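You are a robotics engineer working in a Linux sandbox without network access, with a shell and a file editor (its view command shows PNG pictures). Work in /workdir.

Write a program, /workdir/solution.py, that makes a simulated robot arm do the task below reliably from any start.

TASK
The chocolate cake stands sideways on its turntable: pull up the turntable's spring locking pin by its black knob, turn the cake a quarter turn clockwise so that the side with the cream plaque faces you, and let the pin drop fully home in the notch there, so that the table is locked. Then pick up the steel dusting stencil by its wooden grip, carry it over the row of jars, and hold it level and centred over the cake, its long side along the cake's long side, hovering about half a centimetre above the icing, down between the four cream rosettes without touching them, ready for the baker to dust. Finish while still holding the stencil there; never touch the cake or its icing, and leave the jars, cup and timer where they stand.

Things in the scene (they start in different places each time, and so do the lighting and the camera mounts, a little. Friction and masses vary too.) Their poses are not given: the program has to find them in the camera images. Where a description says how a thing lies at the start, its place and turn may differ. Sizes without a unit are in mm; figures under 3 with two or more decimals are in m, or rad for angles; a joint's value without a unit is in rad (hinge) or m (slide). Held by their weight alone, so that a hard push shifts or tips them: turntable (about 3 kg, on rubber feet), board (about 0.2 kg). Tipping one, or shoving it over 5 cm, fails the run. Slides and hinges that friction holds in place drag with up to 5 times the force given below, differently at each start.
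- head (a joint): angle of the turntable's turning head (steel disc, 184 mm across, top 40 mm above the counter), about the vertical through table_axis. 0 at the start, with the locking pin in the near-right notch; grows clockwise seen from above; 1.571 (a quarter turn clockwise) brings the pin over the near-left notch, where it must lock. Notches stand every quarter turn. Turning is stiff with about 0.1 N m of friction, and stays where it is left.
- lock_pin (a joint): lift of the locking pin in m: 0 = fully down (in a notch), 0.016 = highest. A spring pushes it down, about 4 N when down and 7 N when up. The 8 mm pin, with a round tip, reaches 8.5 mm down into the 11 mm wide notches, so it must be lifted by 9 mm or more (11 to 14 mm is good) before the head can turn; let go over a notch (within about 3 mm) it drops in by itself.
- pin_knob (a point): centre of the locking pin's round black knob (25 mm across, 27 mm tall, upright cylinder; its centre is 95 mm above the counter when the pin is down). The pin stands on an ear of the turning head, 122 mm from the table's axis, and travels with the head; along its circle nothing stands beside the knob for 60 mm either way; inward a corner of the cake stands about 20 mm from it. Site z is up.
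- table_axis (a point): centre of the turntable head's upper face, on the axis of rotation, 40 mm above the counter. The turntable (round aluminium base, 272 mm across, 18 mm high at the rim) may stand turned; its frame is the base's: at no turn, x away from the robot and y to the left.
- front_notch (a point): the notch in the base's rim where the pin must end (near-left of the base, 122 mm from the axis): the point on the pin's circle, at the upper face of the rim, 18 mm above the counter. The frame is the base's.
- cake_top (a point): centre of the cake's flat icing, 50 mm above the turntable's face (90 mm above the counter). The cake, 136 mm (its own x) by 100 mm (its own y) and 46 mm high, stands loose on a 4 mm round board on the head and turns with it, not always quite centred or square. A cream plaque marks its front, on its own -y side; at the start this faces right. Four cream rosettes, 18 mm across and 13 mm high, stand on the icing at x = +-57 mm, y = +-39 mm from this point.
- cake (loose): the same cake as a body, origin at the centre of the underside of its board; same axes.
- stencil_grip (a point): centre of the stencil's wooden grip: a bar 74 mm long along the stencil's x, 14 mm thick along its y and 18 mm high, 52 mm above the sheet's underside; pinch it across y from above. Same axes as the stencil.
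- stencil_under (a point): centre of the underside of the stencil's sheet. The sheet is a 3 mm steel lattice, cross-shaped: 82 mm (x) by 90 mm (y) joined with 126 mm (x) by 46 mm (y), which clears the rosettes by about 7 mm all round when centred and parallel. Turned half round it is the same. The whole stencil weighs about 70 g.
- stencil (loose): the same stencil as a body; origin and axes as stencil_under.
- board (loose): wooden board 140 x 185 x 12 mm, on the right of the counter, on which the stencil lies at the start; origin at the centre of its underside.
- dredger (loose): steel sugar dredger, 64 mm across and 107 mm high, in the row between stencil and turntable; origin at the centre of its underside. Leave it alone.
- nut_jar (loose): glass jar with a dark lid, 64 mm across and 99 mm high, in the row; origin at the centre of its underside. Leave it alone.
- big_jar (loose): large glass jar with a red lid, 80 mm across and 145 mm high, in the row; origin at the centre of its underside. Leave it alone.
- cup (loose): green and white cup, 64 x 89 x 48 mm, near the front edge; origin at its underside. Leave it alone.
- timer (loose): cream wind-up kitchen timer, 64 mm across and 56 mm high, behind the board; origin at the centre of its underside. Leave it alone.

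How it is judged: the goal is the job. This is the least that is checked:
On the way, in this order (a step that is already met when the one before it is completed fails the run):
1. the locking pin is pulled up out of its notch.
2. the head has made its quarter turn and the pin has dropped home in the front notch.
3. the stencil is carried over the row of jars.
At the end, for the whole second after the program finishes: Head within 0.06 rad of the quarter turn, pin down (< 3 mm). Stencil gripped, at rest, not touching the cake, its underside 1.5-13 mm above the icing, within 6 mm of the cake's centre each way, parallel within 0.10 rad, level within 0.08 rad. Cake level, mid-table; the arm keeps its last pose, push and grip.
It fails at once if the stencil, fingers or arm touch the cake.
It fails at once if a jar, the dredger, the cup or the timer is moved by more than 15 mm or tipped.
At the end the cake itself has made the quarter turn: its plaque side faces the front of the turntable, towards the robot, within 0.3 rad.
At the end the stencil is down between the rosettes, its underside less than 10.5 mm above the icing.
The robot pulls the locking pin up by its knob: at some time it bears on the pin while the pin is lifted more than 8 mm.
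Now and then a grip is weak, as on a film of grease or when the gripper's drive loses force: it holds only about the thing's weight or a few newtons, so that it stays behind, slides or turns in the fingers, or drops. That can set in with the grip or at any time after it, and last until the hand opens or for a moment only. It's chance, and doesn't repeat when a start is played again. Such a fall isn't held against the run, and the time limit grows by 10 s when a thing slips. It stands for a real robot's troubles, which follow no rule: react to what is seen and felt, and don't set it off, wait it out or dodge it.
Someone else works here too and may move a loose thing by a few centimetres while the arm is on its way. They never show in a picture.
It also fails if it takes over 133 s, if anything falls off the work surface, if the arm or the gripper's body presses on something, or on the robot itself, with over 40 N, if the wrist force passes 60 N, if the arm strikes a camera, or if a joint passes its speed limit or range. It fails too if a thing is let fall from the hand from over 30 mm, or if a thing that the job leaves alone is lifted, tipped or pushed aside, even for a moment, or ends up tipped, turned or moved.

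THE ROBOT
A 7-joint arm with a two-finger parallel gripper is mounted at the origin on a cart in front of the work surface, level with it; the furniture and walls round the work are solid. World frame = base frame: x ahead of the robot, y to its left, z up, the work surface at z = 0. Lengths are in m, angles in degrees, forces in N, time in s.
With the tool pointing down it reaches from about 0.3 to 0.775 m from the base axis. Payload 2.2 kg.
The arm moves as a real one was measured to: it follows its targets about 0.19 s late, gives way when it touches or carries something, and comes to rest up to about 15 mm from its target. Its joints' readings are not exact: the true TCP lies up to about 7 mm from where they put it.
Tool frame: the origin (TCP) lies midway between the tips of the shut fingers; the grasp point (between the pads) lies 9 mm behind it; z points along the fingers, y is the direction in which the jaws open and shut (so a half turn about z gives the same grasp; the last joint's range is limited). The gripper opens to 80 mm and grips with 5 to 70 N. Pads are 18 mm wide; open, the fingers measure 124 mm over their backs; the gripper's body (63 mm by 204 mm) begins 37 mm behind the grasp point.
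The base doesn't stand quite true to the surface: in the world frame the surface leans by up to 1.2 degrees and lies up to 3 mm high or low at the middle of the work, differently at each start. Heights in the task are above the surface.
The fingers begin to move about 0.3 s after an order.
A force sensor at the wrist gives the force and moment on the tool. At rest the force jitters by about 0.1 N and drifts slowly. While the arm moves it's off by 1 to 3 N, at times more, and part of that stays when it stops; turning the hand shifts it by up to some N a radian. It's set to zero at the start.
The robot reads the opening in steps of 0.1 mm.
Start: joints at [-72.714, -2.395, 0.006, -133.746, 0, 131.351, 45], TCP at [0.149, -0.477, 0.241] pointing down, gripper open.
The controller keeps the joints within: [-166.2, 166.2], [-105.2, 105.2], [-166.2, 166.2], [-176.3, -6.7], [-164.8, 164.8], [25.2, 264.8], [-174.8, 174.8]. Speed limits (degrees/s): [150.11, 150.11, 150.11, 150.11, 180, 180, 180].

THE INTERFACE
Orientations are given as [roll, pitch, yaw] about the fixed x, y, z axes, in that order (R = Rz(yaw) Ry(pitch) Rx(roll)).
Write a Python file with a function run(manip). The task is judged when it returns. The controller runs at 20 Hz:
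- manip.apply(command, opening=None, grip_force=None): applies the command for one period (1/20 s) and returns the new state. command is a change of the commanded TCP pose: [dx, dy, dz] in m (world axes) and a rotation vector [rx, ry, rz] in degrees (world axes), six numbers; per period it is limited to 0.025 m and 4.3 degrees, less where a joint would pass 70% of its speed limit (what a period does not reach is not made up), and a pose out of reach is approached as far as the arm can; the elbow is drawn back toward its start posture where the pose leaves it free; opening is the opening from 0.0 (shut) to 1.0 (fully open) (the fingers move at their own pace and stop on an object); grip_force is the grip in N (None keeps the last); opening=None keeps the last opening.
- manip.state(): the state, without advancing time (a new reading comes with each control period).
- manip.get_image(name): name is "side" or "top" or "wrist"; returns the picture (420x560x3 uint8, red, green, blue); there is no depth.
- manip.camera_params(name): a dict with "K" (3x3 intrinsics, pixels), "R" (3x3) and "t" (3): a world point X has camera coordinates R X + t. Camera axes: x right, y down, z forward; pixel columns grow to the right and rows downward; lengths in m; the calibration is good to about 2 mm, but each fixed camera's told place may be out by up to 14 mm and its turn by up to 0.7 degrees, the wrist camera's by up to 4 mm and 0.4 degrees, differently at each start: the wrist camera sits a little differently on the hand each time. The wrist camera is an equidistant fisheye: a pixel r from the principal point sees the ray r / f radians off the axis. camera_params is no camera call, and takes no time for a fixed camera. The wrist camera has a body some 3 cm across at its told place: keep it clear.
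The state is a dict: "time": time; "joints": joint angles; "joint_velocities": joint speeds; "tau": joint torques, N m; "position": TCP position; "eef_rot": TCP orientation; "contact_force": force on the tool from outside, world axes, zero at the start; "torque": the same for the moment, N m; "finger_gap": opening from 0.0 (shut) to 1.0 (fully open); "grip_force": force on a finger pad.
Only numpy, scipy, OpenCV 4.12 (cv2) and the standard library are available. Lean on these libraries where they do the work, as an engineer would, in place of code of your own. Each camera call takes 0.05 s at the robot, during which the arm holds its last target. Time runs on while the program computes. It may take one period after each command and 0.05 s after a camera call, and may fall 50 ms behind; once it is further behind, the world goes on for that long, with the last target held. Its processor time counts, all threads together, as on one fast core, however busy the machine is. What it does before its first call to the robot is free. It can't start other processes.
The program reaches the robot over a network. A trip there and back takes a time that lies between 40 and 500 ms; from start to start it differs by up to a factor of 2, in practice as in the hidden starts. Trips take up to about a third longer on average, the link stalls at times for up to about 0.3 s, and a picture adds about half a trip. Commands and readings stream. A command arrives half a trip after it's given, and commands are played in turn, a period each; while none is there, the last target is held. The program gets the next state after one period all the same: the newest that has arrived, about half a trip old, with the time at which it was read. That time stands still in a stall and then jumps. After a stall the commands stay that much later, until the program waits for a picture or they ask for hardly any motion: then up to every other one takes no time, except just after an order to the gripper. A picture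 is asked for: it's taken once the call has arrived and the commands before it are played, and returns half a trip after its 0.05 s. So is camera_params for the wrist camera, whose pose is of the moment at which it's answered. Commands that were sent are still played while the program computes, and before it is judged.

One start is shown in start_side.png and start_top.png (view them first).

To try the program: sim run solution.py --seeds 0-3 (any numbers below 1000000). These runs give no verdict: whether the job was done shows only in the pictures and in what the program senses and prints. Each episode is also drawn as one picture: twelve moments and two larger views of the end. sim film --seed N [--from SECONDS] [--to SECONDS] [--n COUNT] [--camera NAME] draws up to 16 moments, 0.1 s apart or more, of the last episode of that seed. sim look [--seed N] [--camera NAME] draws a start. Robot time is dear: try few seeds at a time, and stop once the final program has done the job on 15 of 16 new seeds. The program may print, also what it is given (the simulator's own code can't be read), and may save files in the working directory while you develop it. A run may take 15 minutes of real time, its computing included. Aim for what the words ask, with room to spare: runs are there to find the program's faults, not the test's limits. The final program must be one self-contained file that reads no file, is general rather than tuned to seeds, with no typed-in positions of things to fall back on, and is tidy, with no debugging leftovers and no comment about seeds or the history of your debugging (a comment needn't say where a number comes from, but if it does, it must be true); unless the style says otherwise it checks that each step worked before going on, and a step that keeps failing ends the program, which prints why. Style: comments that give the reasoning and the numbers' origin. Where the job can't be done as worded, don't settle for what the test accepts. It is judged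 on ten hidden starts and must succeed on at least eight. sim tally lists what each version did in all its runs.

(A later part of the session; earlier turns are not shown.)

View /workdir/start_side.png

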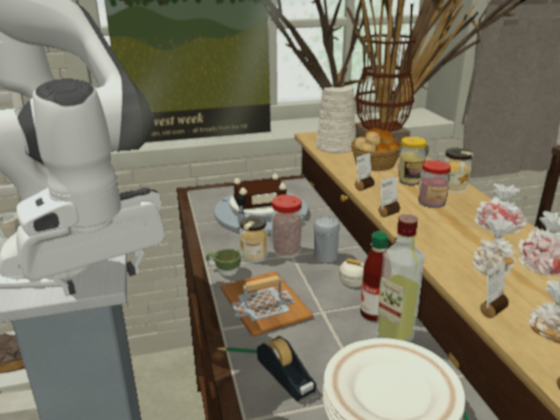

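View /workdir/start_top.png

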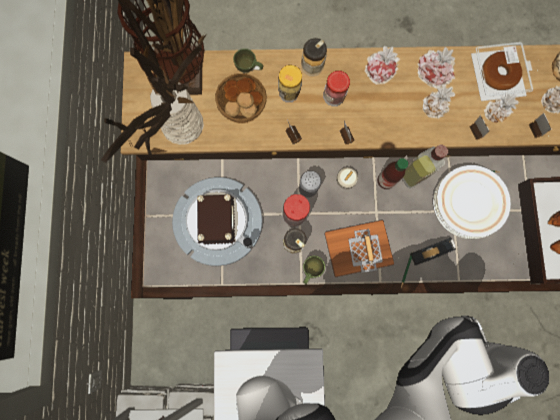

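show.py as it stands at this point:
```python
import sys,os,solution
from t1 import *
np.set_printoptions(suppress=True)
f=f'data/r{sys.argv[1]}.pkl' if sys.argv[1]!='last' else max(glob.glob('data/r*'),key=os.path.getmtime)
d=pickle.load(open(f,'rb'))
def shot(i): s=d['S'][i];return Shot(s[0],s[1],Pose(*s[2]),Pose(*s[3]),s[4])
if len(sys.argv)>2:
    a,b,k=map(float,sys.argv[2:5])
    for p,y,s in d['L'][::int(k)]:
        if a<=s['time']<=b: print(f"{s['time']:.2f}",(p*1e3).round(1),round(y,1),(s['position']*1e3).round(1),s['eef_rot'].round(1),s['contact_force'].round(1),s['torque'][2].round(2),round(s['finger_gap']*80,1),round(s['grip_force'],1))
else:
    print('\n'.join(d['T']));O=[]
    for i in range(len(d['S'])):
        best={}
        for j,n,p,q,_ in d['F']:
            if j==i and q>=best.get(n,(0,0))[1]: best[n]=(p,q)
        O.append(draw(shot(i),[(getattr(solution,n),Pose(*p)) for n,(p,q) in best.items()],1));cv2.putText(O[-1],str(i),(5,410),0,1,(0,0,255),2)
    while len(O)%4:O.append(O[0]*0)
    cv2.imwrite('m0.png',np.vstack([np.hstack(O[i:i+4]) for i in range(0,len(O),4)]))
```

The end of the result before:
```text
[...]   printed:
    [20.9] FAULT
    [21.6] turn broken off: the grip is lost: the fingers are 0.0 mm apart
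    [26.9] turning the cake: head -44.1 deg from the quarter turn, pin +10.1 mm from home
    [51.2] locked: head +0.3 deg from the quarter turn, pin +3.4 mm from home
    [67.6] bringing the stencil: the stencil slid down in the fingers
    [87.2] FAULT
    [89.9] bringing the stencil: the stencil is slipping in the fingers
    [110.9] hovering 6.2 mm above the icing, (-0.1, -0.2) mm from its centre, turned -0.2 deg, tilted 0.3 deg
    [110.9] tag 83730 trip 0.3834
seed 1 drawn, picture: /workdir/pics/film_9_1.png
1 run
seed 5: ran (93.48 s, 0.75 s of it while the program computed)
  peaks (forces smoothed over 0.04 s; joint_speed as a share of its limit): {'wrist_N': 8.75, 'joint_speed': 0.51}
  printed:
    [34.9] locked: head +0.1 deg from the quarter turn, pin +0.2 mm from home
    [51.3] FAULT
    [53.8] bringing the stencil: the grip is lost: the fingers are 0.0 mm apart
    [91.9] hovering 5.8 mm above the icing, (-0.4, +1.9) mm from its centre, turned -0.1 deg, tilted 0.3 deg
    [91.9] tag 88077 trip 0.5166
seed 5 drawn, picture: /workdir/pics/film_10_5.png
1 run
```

```bash
cd /workdir; grep -v -E 'knob_edges.*q=0\.[0123]' log1 | cut -c1-125; echo; grep -A60 FAULT log0 | cut -c1-125; python3 show.py 83730 43 48 5;  python3 show.py 83730 63 70 4
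```

View /workdir/m1.png

View /workdir/pics/film_10_5.png

```text
[5.8] LOOK [480.  190.3 240.4] 44.09 err [-1.1  0.2  0.4] F [-0.2  1.   0.2] gap 80.0 gf 0.0 v 1.76
[5.8] #0 cake_edges [535.4 215.8  90.6] [-0.08  0.7  -0.21] q=0.97 d=[-0.6  0.8  0.6] -0.08
[5.8] #0 rim_edges [532.4 215.   18.9] [-0.08  0.71 -0.21] q=0.94 d=[-2.1 -0.6  0.2] -0.00
[5.8] #0 knob_edges [441.8 134.   97.3] [-0.08  0.71 -0.21] q=0.98 d=[ 2. -3. -0.] 0.00
[5.8] #0 knob_edges [442.  134.   97.3] [-0.08  0.71 -0.21] q=0.93 d=[-5.   4.9  0. ] -0.00
[8.1] LOOK [444.  134.9 169.9] 40.85 err [2.2 0.9 0.6] F [0.3 0.5 0.1] gap 50.0 gf 0.0 v 0.89
[8.1] #1 cake_edges [534.6 217.5  91.1] [-0.04  0.67 -0.16] q=0.98 d=[-0.7  1.7  0.4] 0.04
[8.1] #1 rim_edges [531.6 216.6  19.3] [-0.04  0.64 -0.23] q=0.93 d=[-2.2 -0.7  0.2] 0.00
[8.1] #1 knob_edges [442.8 135.9  97.6] [-0.04  0.64 -0.23] q=0.70 d=[ 3.8 -2.6 -0. ] 0.00
[8.1] #1 knob_edges [442.8 135.9  97.6] [-0.04  0.64 -0.23] q=0.70 d=[-3.4  5.2  0. ] 0.00
[20.9] FAULT
[21.6] turn broken off: the grip is lost: the fingers are 0.0 mm apart
[26.9] LOOK [482.4 209.  238.7] 3.45 err [ 2.  -1.8 -1.3] F [0.4 0.1 0. ] gap 80.0 gf 0.0 v 0.05
[26.9] #2 cake_edges [536.  215.7  91. ] [-45.97   0.68  -0.52] q=0.96 d=[ 0.7 -0.6  0.4] -0.89
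[26.9] #2 rim_edges [534.  217.5  19.2] [-45.97   0.68  -0.48] q=0.94 d=[-1.2  2.4  0.2] -0.00
[26.9] #2 knob_edges [406.2 227.2  97.7] [-45.97   0.68  -0.48] q=0.66 d=[-7.4 -3.6  0.1] 0.00
[26.9] #2 knob_edges [412.2 226.1 107.7] [-45.97   0.68  -0.52] q=0.64 d=[ 0.1  0.1 10.1] 0.00
[26.9] turning the cake: head -44.1 deg from the quarter turn, pin +10.1 mm from home
[29.2] LOOK [411.6 225.2 166.9] -2.98 err [ 5.4 -2.  -2.8] F [0.1 0.6 0. ] gap 50.0 gf 0.0 v 0.06
[29.2] #3 cake_edges [535.7 217.8  93.1] [-45.9    0.67  -0.44] q=0.91 d=[-0.2  2.1  2.1] 0.06
[29.2] #3 rim_edges [533.6 219.8  21. ] [-45.9    0.65  -0.38] q=0.91 d=[-1.3  2.5 -0.1] -0.00
[29.2] #3 knob_edges [410.3 228.3  99.4] [-45.9    0.65  -0.38] q=0.61 d=[-2.9 -4.5  0.1] -0.00
[29.2] #3 knob_edges [410.7 228.3  99.4] [-45.9    0.65  -0.38] q=0.48 d=[-1.8  6.  -0. ] 0.00
[43.4] LOOK [449.2 307.2 102.1] -46.26 err [ -3.5  -6.8 -11.7] F [-0.8 -0.  -7. ] gap 23.7 gf 45.0 v 0.07
[43.4] #4 cake_edges [535.6 218.2  93.5] [-88.35  -0.12  -0.89] q=0.82 d=[ 1.4  2.7 -3.5] 0.73
[45.0] LOOK [451.5 309.4 102. ] -47.76 err [ -3.6  -6.7 -11.7] F [-0.1 -0.3 -7.1] gap 23.7 gf 45.0 v 0.03
[45.0] #5 cake_edges [535.8 218.1  93.2] [-89.78  -0.11  -0.89] q=0.82 d=[ 0.2  0.  -0.2] 0.08
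[51.2] LOOK [497.4 252.3 238.6] -45.84 err [ 2.  -2.6 -1.4] F [0.3 0.2 0.2] gap 80.0 gf 0.0 v 0.05
[51.2] #6 cake_edges [536.4 215.7  91.3] [-90.38   0.54  -0.17] q=0.96 d=[0.4 0.  0.2] -1.29
[51.2] #6 rim_edges [536.5 218.1  19.5] [-90.38   0.53  -0.15] q=0.95 d=[0.7 2.6 0.2] -0.00
[51.2] #6 knob_edges [453.9 311.4  97. ] [-90.38   0.53  -0.15] q=0.70 d=[-5.4 -0.9  0.1] 0.00
[51.2] #6 knob_edges [453.9 311.4  97. ] [-90.38   0.53  -0.15] q=0.70 d=[ 2.4  6.3 -0. ] 0.00
[51.2] #6 knob_edges [455.1 309.8 100.4] [-90.38   0.54  -0.17] q=0.70 d=[0.  0.  3.4] 0.00
[51.2] locked: head +0.3 deg from the quarter turn, pin +3.4 mm from home
[55.2] LOOK [ 419.9 -255.   241.6] 4.80 err [-2.7  1.8  1.6] F [0.1 0.8 0. ] gap 80.0 gf 0.0 v 1.81
[55.2] #7 stencil_edges [ 452.7 -275.7   17. ] [ 4.91  0.87 -1.05] q=1.00 d=[ 0.2 -0.7  5. ] 0.89
[57.9] LOOK [ 451.6 -272.2  104.6] 4.67 err [-1.7  2.7  1.6] F [0.4 1.1 0.4] gap 50.0 gf 0.0 v 0.93
[57.9] #8 stencil_edges [ 454.4 -272.2   16.7] [ 5.05  1.03 -0.83] q=0.94 d=[-0.3 -0.6 -0.3] 1.04
[60.4] LOOK [ 453.8 -271.    59.9] 4.72 err [-1.7  3.6  3.1] F [-0.1  0.3 -0.1] gap 50.0 gf 0.0 v 0.30
[60.4] #9 stencil_edges [ 454.7 -271.9   16.7] [ 5.02  0.37 -0.65] q=0.86 d=[0.3 0.3 0. ] 1.02
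[64.7] LOOK [ 461.4 -275.9   76.4] 5.66 err [ 5.9 -1.4 -5.4] F [ 0.4  0.3 -0.5] gap 13.6 gf 45.0 v 0.11
[64.7] #10 stencil_edges [ 462.1 -274.5   29.1] [ 5.69  0.11 -1.44] q=0.87 d=[-1.1  2.4 -4.1] 0.26
[67.6] bringing the stencil: the stencil slid down in the fingers
[70.7] LOOK [ 447.  -279.8  237.3] 5.11 err [ 8.8 -3.8 -2.7] F [0.3 0.5 0.4] gap 80.0 gf 0.0 v 0.03
[70.7] #11 stencil_edges [ 454.3 -274.1   16.9] [ 5.61  1.15 -1.08] q=1.00 d=[ 0.3 -0.   4.9] 1.59
[73.3] LOOK [ 452.4 -272.2  105. ] 6.02 err [-2.7  1.1  2.2] F [0.2 0.4 0.6] gap 50.0 gf 0.0 v 0.10
[73.3] #12 stencil_edges [ 455.8 -271.9   16.9] [ 5.79  1.03 -0.96] q=0.92 d=[-0.5  0.2  0. ] 1.77
[75.9] LOOK [ 455.3 -270.2   59.9] 5.89 err [-2.3  2.6  3.3] F [0.5 1.  0.3] gap 50.0 gf 0.0 v 0.03
[75.9] #13 stencil_edges [ 456.3 -271.1   16.8] [ 5.75  0.43 -0.8 ] q=0.86 d=[ 0.5  0.8 -0.1] 1.75
[80.2] LOOK [ 463.3 -274.2   76.2] 5.93 err [ 5.7 -1.5 -5.4] F [ 0.1  0.7 -0.5] gap 13.6 gf 45.0 v 0.06
[80.2] #14 stencil_edges [ 464.9 -272.8   33.1] [ 5.95 -0.96 -1.42] q=0.87 d=[-0.3  3.   0.1] 0.19
[86.0] LOOK [540.1 214.5 183.1] 88.95 err [ 0.5 -0.3 -1.2] F [-0.6  0.8 -0.7] gap 13.6 gf 45.0 v 0.95
[86.0] #15 stencil_edges [536.7 215.3 140.2] [89.06  1.61 -1.77] q=0.67 d=[-0.1 -0.   0.1] 0.10
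[86.0] #15 cake_edges [533.4 210.6  90.9] [-89.91   0.53  -0.17] q=0.91 d=[-2.9 -5.1 -0.4] 0.47
[87.2] FAULT
[88.5] LOOK [539.7 209.8 156.5] 89.92 err [ 2.2 -1.6  1.8] F [-0.   0.7  0.2] gap 0.0 gf 0.0 v 0.47
[88.5] #16 stencil_edges [537.4 207.8  96.8] [89.9   4.33 -5.37] q=0.44 d=[  0.2  -3.  -16.6] -0.05
[89.9] bringing the stencil: the stencil is slipping in the fingers
[92.4] LOOK [549.6 190.9 237.9] 89.55 err [ 9.9  1.1 -2.1] F [0.2 0.8 0.2] gap 80.0 gf 0.0 v 0.06
[92.4] #17 stencil_edges [687.9  78.8  10.4] [90.96 -1.16  0.98] q=0.20 d=[ 0.1 -1.  -1.6] 2.96
[92.4] #17 stencil_edges [518.8 329.4  -6.7] [89.38 -3.38 -5.96] q=0.17 d=[ 3.  -0.5 -6.7] -2.63
[92.4] #17 stencil_edges [677.7 190.6  34.5] [ 1.46 -2.62  1.74] q=0.21 d=[-6.1  2.8 10.5] 1.38
[92.4] #17 stencil_edges [675.9 193.2  39.6] [ 0.25  0.45 -0.56] q=0.21 d=[-1.8  1.3  3.6] 0.25
[92.4] #17 stencil_edges [675.3 194.   41.5] [-0.08  1.46 -1.01] q=0.20 d=[ 3.6 -1.9 -6.5] -0.10
[92.4] #17 stencil_edges [664.  322.8  59.8] [ 1.02  1.23 -1.18] q=0.06 d=[-1.8  0.9 -0.2] 0.99
[92.4] #17 stencil_edges [537.9 206.   93. ] [90.04  0.   -1.71] q=0.92 d=[ 4.2  4.1 21. ] -1.96
[94.8] LOOK [537.7 206.5 179. ] 90.54 err [-0.2 -0.8  0. ] F [-0.2  0.2  0.7] gap 50.0 gf 0.0 v 0.07
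[94.8] #18 stencil_edges [537.8 207.2  94. ] [ 9.013e+01  3.000e-02 -1.340e+00] q=0.83 d=[-0.1 -0.7  1. ] 2.13
[97.2] LOOK [539.2 208.5 137.4] 90.23 err [1.2 0.2 2.9] F [-0.2  0.8  0.4] gap 50.0 gf 0.0 v 0.09
[97.2] #19 stencil_edges [537.5 208.1  93.9] [90.21  0.15 -1.3 ] q=0.77 d=[-0.3 -1.1 -0. ] -1.79
[101.7] LOOK [543.4 211.  153.1] 90.21 err [ 6.4  2.4 -5. ] F [-0.1  0.5 -0.7] gap 13.6 gf 45.0 v 0.07
[101.7] #20 stencil_edges [541.9 210.5 110.1] [90.36 -1.46 -0.34] q=0.75 d=[-1.1 -0.  -0.2] 0.15
[104.8] LOOK [541.8 212.3 184.1] 90.10 err [ 2.  -3.9 -0.1] F [ 0.1  0.7 -0.7] gap 13.6 gf 45.0 v 0.04
[104.8] #21 stencil_edges [538.5 211.1 141.4] [90.25  1.33 -1.6 ] q=0.70 d=[-0.  -0.   0.2] 0.01
[104.8] #21 cake_edges [533.4 211.3  91.5] [-89.66   0.56  -0.18] q=0.89 d=[-3.  -4.4  0.3] 0.71
[107.3] LOOK [539.1 212.6 156.4] 89.73 err [ 2.4 -3.1  2.1] F [-0.3  0.6 -0.6] gap 13.6 gf 45.0 v 0.05
[107.3] #22 stencil_edges [536.2 212.  113.5] [89.9   0.49 -0.58] q=0.68 d=[0. 0. 0.] 0.02
[107.3] #22 cake_edges [533.  212.2  91.9] [-89.87   0.56  -0.17] q=0.81 d=[-0.4  0.9  0.4] -0.20
[108.9] LOOK [537.9 213.1 154.9] 89.61 err [ 3.  -2.6  1.6] F [-0.   0.7 -0.4] gap 13.6 gf 45.0 v 0.06
[108.9] #23 stencil_edges [534.9 212.6 111.9] [89.77  0.47 -0.34] q=0.68 d=[-0.  -0.  -0.1] 0.02
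[108.9] #23 cake_edges [533.  212.2  92. ] [-89.85   0.54  -0.17] q=0.86 d=[0.  0.1 0.1] 0.02
[110.9] LOOK [535.9 212.9 141.3] 89.62 err [ 2.  -2.5  1.8] F [-0.1  0.8 -0.5] gap 13.6 gf 45.0 v 0.07
[110.9] #24 stencil_edges [532.9 212.4  98.2] [89.78  0.64 -0.45] q=0.76 d=[-0.  -0.  -0.1] 0.02
[110.9] #24 cake_edges [532.7 212.5  92. ] [-90.01   0.5   -0.2 ] q=0.86 d=[-0.3  0.3  0. ] -0.17
[110.9] hovering 6.2 mm above the icing, (-0.1, -0.2) mm from its centre, turned -0.2 deg, tilted 0.3 deg
[110.9] tag 83730 trip 0.3834

[51.3] FAULT
[53.8] bringing the stencil: the grip is lost: the fingers are 0.0 mm apart
[56.2] LOOK [ 494.7 -360.5  239.9] 93.02 err [ 0.3  0.6 -0.1] F [-0.2 -0.6 -0.1] gap 80.0 gf 0.0 v 0.06
[56.2] #9 stencil_edges [ 521.4 -347.9    7.3] [74.4   0.38 -0.93] q=0.98 d=[ 0.2 -0.7 -4.7] -1.60
[59.1] LOOK [ 519.  -344.2   96. ] 75.30 err [-2.6  3.   2.7] F [-0.  -0.9 -0. ] gap 50.0 gf 0.0 v 0.04
[59.1] #10 stencil_edges [ 523.3 -346.2    7.6] [ 7.473e+01  3.000e-02 -6.100e-01] q=0.93 d=[-0.1 -0.3  0.3] -1.27
[61.8] LOOK [ 521.  -345.3   50.6] 74.90 err [-3.2  2.9  3.7] F [-0.  -0.8  0.1] gap 50.0 gf 0.0 v 0.06
[61.8] #11 stencil_edges [ 523.7 -345.3    7.9] [74.81 -0.33 -0.48] q=0.88 d=[-1.6 -1.1  0.2] -1.19
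[66.6] LOOK [ 530.7 -349.9   66.4] 74.81 err [ 5.1 -1.9 -4.5] F [-0.1 -0.3 -0.1] gap 13.6 gf 45.0 v 0.05
[66.6] #12 stencil_edges [ 533.2 -351.    24.4] [74.65 -1.9  -1.18] q=0.82 d=[ 0.2 -0.1  0. ] -0.12
[72.7] LOOK [556.3 144.5 182. ] 92.86 err [ 0.5 -0.5 -0.7] F [ 0.1 -0.8 -0.4] gap 13.6 gf 45.0 v 0.41
[72.7] #13 stencil_edges [556.7 145.4 139.4] [92.69 -0.49  2.04] q=0.67 d=[ 0.1  0.1 -0.6] 0.01
[72.7] #13 cake_edges [556.8 152.   90.6] [-87.37   0.15   0.67] q=0.84 d=[ 0.2  5.8 -0. ] 0.45
[75.4] LOOK [556.4 148.1 155.3] 92.98 err [ 0.1 -1.2  1.9] F [ 0.3 -0.2 -1. ] gap 13.6 gf 45.0 v 0.17
[75.4] #14 stencil_edges [556.3 147.9 113.4] [92.72  3.38 -1.39] q=0.71 d=[-0.2 -0.2  0.2] -0.09
[75.4] #14 cake_edges [556.4 152.7  90.9] [-87.44   0.15   0.67] q=0.78 d=[-0.4  0.7  0.4] -0.07
[77.2] LOOK [558.7 149.5 150.8] 92.98 err [ 3.8 -1.6 -1. ] F [ 0.  -0.6 -0.9] gap 13.6 gf 45.0 v 0.18
[77.2] #15 stencil_edges [560.3 149.8 108.9] [ 9.273e+01 -2.000e-02  5.400e-01] q=0.68 d=[-0.  -0.   0.1] -0.10
[77.2] #15 cake_edges [556.2 153.3  91.6] [-87.57   0.12   0.7 ] q=0.83 d=[-0.2  0.7  0.7] -0.14
[79.0] LOOK [558.  151.8 150.7] 92.82 err [ 5.4 -1.1 -2.8] F [-0.1 -0.6 -0.7] gap 13.6 gf 45.0 v 0.11
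[79.0] #16 stencil_edges [559.5 152.2 108.7] [ 9.258e+01 -2.000e-02  5.700e-01] q=0.68 d=[-0. -0.  0.] -0.08
[79.0] #16 cake_edges [556.1 153.4  91.7] [-8.768e+01  8.000e-02  7.200e-01] q=0.81 d=[-0.1  0.1  0.1] -0.11
[80.8] LOOK [557.1 152.6 151.5] 92.63 err [ 6.5 -0.8 -3.8] F [ 0.2 -0.7 -0.4] gap 13.6 gf 45.0 v 0.09
[80.8] #17 stencil_edges [558.6 153.1 109.4] [9.236e+01 1.000e-02 7.100e-01] q=0.69 d=[-0.1 -0.  -0.1] -0.11
[80.8] #17 cake_edges [556.1 153.4  91.9] [-8.765e+01  6.000e-02  7.300e-01] q=0.84 d=[ 0.  -0.   0.1] 0.03
[82.6] LOOK [555.8 152.7 153. ] 92.55 err [ 6.6 -0.8 -3.8] F [-0.  -0.7 -0.1] gap 13.6 gf 45.0 v 0.11
[82.6] #18 stencil_edges [557.3 153.2 110.9] [92.27 -0.29  0.92] q=0.67 d=[-0.1  0.  -0.1] -0.12
[82.6] #18 cake_edges [556.1 153.3  91.9] [-8.766e+01  4.000e-02  7.300e-01] q=0.84 d=[ 0. -0.  0.] -0.00
[84.7] LOOK [550.4 151.3 145.9] 92.56 err [ 1.8 -2.1  2.5] F [ 0.2 -0.3 -0.4] gap 13.6 gf 45.0 v 0.05
[84.7] #19 stencil_edges [551.7 151.7 104.3] [ 9.235e+01  7.000e-01 -9.000e-02] q=0.78 d=[-0.  -0.   0.4] -0.05
[84.7] #19 cake_edges [555.8 153.4  91.9] [-87.88  -0.     0.71] q=0.83 d=[-0.3  0.1  0. ] -0.22
[86.5] LOOK [552.2 152.3 141.8] 92.16 err [ 1.5 -1.9  2.3] F [ 0.4 -0.6 -0.7] gap 13.6 gf 45.0 v 0.05
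[86.5] #20 stencil_edges [553.9 153.   99.9] [91.98 -0.52  0.91] q=0.76 d=[-0.   0.   0.1] -0.02
[86.5] #20 cake_edges [555.8 153.5  92.3] [-8.791e+01 -4.000e-02  6.700e-01] q=0.88 d=[-0.1  0.   0.4] -0.03
[88.3] LOOK [551.9 152.2 140.8] 92.16 err [-0.2 -2.3  2.2] F [-0.3 -0.8 -0.9] gap 13.6 gf 45.0 v 0.05
[88.3] #21 stencil_edges [553.5 152.8  98.9] [91.99 -0.35  0.81] q=0.77 d=[-0.   0.   0.1] -0.02
[88.3] #21 cake_edges [555.7 153.5  92.3] [-8.789e+01 -6.000e-02  6.300e-01] q=0.86 d=[-0.  0. -0.] 0.02
[90.1] LOOK [551.6 152.2 140.1] 92.18 err [-1.9 -2.7  1.8] F [ 0.1 -0.3 -0.7] gap 13.6 gf 45.0 v 0.05
[90.1] #22 stencil_edges [553.2 152.8  98.2] [92.   -0.18  0.73] q=0.77 d=[-0.  -0.   0.1] -0.03
[90.1] #22 cake_edges [555.7 153.5  92.4] [-87.92  -0.09   0.6 ] q=0.87 d=[-0.   0.   0.1] -0.03
[91.9] LOOK [552.2 152.5 140. ] 92.20 err [-2.9 -2.9  1.6] F [ 0.1 -0.6 -0.8] gap 13.6 gf 45.0 v 0.03
[91.9] #23 stencil_edges [553.8 153.1  98.1] [92.02 -0.26  0.8 ] q=0.77 d=[-0.  -0.   0.1] -0.02
[91.9] #23 cake_edges [555.7 153.6  92.3] [-87.9   -0.12   0.59] q=0.88 d=[ 0.   0.  -0.1] 0.01
[91.9] hovering 5.8 mm above the icing, (-0.4, +1.9) mm from its centre, turned -0.1 deg, tilted 0.3 deg
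[91.9] tag 88077 trip 0.5166
43.47 [453.1 314.4 113.8] -48.5 [449.2 307.2 102.1] [179.8  -1.1 -46.3] [-0.8  0.1 -7.1] 0.43 23.7 45.0
43.73 [455.  316.  113.6] -49.7 [449.2 307.2 102.1] [179.8  -1.1 -46.3] [-0.7  0.  -7.3] 0.43 23.7 45.0
43.98 [455.1 316.1 113.6] -49.8 [449.3 307.3 102.1] [179.8  -1.1 -46.4] [-0.7  0.2 -6.9] 0.46 23.7 45.0
44.23 [455.1 316.1 113.6] -49.8 [450.7 308.6 102.3] [179.8  -1.2 -47.3] [-1.   0.4 -6.9] 0.44 23.7 45.0
45.10 [455.1 316.1 113.5] -49.8 [451.5 309.4 102. ] [179.8  -1.2 -47.8] [-0.4 -0.1 -7.3] 0.44 23.7 45.0
45.35 [455.1 316.1 110.1] -49.8 [451.5 309.4 102. ] [179.8  -1.2 -47.8] [-0.2 -0.1 -7. ] 0.44 23.7 45.0
45.59 [455.1 316.1 103.5] -49.8 [451.5 309.4 102. ] [179.8  -1.2 -47.8] [-0. -0. -7.] 0.44 23.7 45.0
45.85 [455.1 316.1  95.7] -49.8 [451.4 309.4 100.8] [179.7  -1.2 -47.8] [ 0.  -0.1 -6.7] 0.44 23.7 45.0
46.10 [455.1 316.1  89.1] -49.8 [451.4 309.4  97.2] [179.4  -1.1 -47.8] [ 0.7  0.7 -6. ] 0.45 23.7 45.0
46.34 [455.1 316.1  85.7] -49.8 [451.3 309.5  92.9] [179.1  -1.1 -47.8] [ 0.4 -0.2 -4.8] 0.46 23.7 45.0
46.60 [455.1 316.1  85.6] -49.8 [451.9 310.1  89.8] [179.1  -1.1 -48. ] [-0.6 -0.9 -0.5] 0.33 23.7 45.0
46.85 [455.1 316.1  85.6] -49.8 [452.1 310.3  89.7] [179.2  -1.1 -48.1] [-0.5 -1.   0.7] 0.32 23.7 45.0
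47.10 [455.1 316.1  85.6] -49.8 [452.1 310.3  89.7] [179.2  -1.1 -48.1] [-0.9 -0.6  1.6] -0.0 24.1 8.9
47.35 [455.1 316.1  85.6] -49.8 [452.5 311.1  89. ] [179.2  -1.1 -48.8] [-0.1 -0.1  0.4] -0.0 45.8 0.0
47.59 [455.1 316.1  85.6] -49.8 [452.7 311.3  88.7] [179.2  -1.1 -48.8] [ 0.  -0.3  0.3] -0.01 50.0 0.0
47.85 [455.1 316.1  86.6] -49.8 [452.7 311.3  88.7] [179.2  -1.1 -48.9] [ 0.3 -0.   0.3] -0.0 50.0 0.0
63.20 [ 455.5 -274.6   75.3] 5.1 [ 453.9 -271.6   59.9] [179.7   1.    5.4] [0.3 0.3 0.8] -0.01 13.6 45.0
63.39 [ 455.5 -274.6   81.5] 5.1 [ 454.1 -271.8   60. ] [179.6   1.    5.4] [ 0.  -0.1 -0.7] 0.0 13.6 45.0
63.60 [ 455.5 -274.6   81.8] 5.1 [ 456.2 -273.    62. ] [179.5   0.8   5.5] [-0.3  0.8 -0.7] 0.01 13.6 45.0
63.79 [ 455.5 -274.6   81.8] 5.1 [ 459.2 -274.7   68.5] [179.1   0.2   5.6] [ 0.4  0.7 -0.6] 0.01 13.6 45.0
64.00 [ 455.5 -274.6   81.8] 5.1 [ 461.2 -275.8   75.3] [178.8  -0.2   5.6] [ 0.8  0.2 -0.4] 0.0 13.6 45.0
64.83 [ 455.5 -274.6   81.8] 5.1 [ 461.3 -275.9   76.4] [178.8  -0.2   5.7] [ 0.4  0.2 -0.6] 0.01 13.6 45.0
65.03 [ 455.5 -274.6   81.4] 5.1 [ 461.3 -275.9   76.4] [178.8  -0.2   5.7] [ 0.3  0.2 -0.4] 0.01 13.6 45.0
65.23 [ 455.5 -274.6   78.2] 5.1 [ 461.4 -275.9   76.4] [178.8  -0.2   5.7] [ 0.5  0.2 -0.7] 0.01 13.6 45.0
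65.42 [ 455.5 -274.6   73. ] 5.1 [ 461.4 -275.9   76.4] [178.8  -0.2   5.7] [ 0.3  0.3 -0.5] 0.0 13.6 45.0
65.62 [ 455.5 -274.6   67.1] 5.1 [ 461.4 -275.9   76.4] [178.8  -0.2   5.7] [ 0.4  0.4 -0.4] 0.01 13.6 45.0
65.83 [ 455.5 -274.6   61.6] 5.1 [ 461.1 -275.8   76.2] [178.8  -0.2   5.7] [-0.1  0.3 -0.5] 0.01 13.6 45.0
66.03 [ 455.5 -274.6   57.8] 5.1 [ 459.7 -275.    74.2] [179.    0.    5.6] [ 0.2 -0.2 -0.4] 0.01 13.6 45.0
66.23 [ 455.5 -274.6   56.8] 5.1 [ 457.4 -273.8   68.7] [179.3   0.5   5.6] [-0.5  0.4 -0.7] 0.01 13.6 45.0
66.43 [ 455.5 -274.6   56.8] 5.1 [ 455.6 -272.9   64.3] [179.6   0.8   5.6] [-0.4  1.   3.5] 0.04 13.6 45.0
66.63 [ 455.5 -274.6   56.8] 5.1 [ 455.9 -273.    64.4] [179.5   0.8   5.6] [-0.7  0.7  2.6] 0.01 13.6 45.0
66.83 [ 455.5 -274.6   56.8] 5.1 [ 455.9 -273.    64.4] [179.5   0.8   5.6] [-0.5  0.7  2.6] 0.02 13.6 45.0
67.03 [ 455.5 -274.6   56.8] 5.1 [ 455.1 -272.5   62.7] [179.6   0.9   5.6] [-0.2  0.4  0.4] 0.01 24.4 0.0
67.22 [ 455.5 -274.6   56.8] 5.1 [ 454.4 -272.1   60.4] [179.7   1.1   5.6] [0.6 0.4 0.4] 0.01 43.3 0.0
67.43 [ 455.5 -274.6   56.8] 5.1 [ 454.3 -272.    60.2] [179.7   1.1   5.6] [0.2 0.4 0.4] 0.0 49.9 0.0
67.63 [ 455.5 -274.6   57.5] 5.1 [ 454.3 -272.1   60.2] [179.7   1.1   5.6] [0.2 0.4 0.3] -0.0 50.0 0.0
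67.83 [ 455.5 -274.6   71.3] 5.1 [ 454.3 -272.1   60.2] [179.7   1.1   5.6] [-0.   0.3  0.5] 0.0 50.0 0.0
68.03 [ 455.5 -274.6   98.8] 5.1 [ 454.3 -272.1   60.2] [179.7   1.1   5.6] [0.3 0.4 0.5] 0.0 50.0 0.0
68.23 [ 455.5 -274.6  134.3] 5.1 [ 454.6 -272.2   60.4] [179.7   1.1   5.6] [0.1 0.4 0.5] 0.01 50.0 0.0
68.42 [ 455.5 -274.6  171.9] 5.1 [ 458.2 -274.1   66.4] [179.3   0.5   5.6] [ 1.3  1.2 -1.4] 0.01 50.0 0.0
68.63 [ 455.5 -274.6  205.9] 5.1 [ 461.9 -275.8   92.7] [179.1   0.1   5.6] [0.5 0.8 0.2] 0.01 50.0 0.0
68.83 [ 455.5 -274.6  230.5] 5.1 [ 463.5 -276.3  130.9] [179.2  -0.    5.6] [ 0.2 -0.2  0.7] 0.01 50.0 0.0
69.03 [ 455.5 -274.6  240. ] 5.1 [ 463.4 -276.   169.3] [179.2  -0.2   5.6] [1.5 0.3 0.9] -0.0 50.0 0.0
69.23 [ 446.8 -275.3  240. ] 5.4 [ 462.6 -275.3  205.4] [179.3  -0.3   5.6] [0.1 1.6 0.4] 0.02 50.0 0.0
69.43 [ 438.1 -276.1  240. ] 5.6 [ 461.8 -274.7  229.3] [179.2  -0.5   5.6] [-0.5 -0.4  0.1] 0.01 50.0 0.0
69.63 [ 438.1 -276.1  240. ] 5.6 [ 461.  -274.5  237.7] [179.1  -0.6   5.6] [0.3 0.5 0.5] 0.01 50.0 0.0
69.83 [ 438.1 -276.1  240. ] 5.6 [ 456.1 -277.6  236.9] [179.3  -0.4   5.2] [ 0.4  0.9 -0.7] 0.01 56.1 0.0
```

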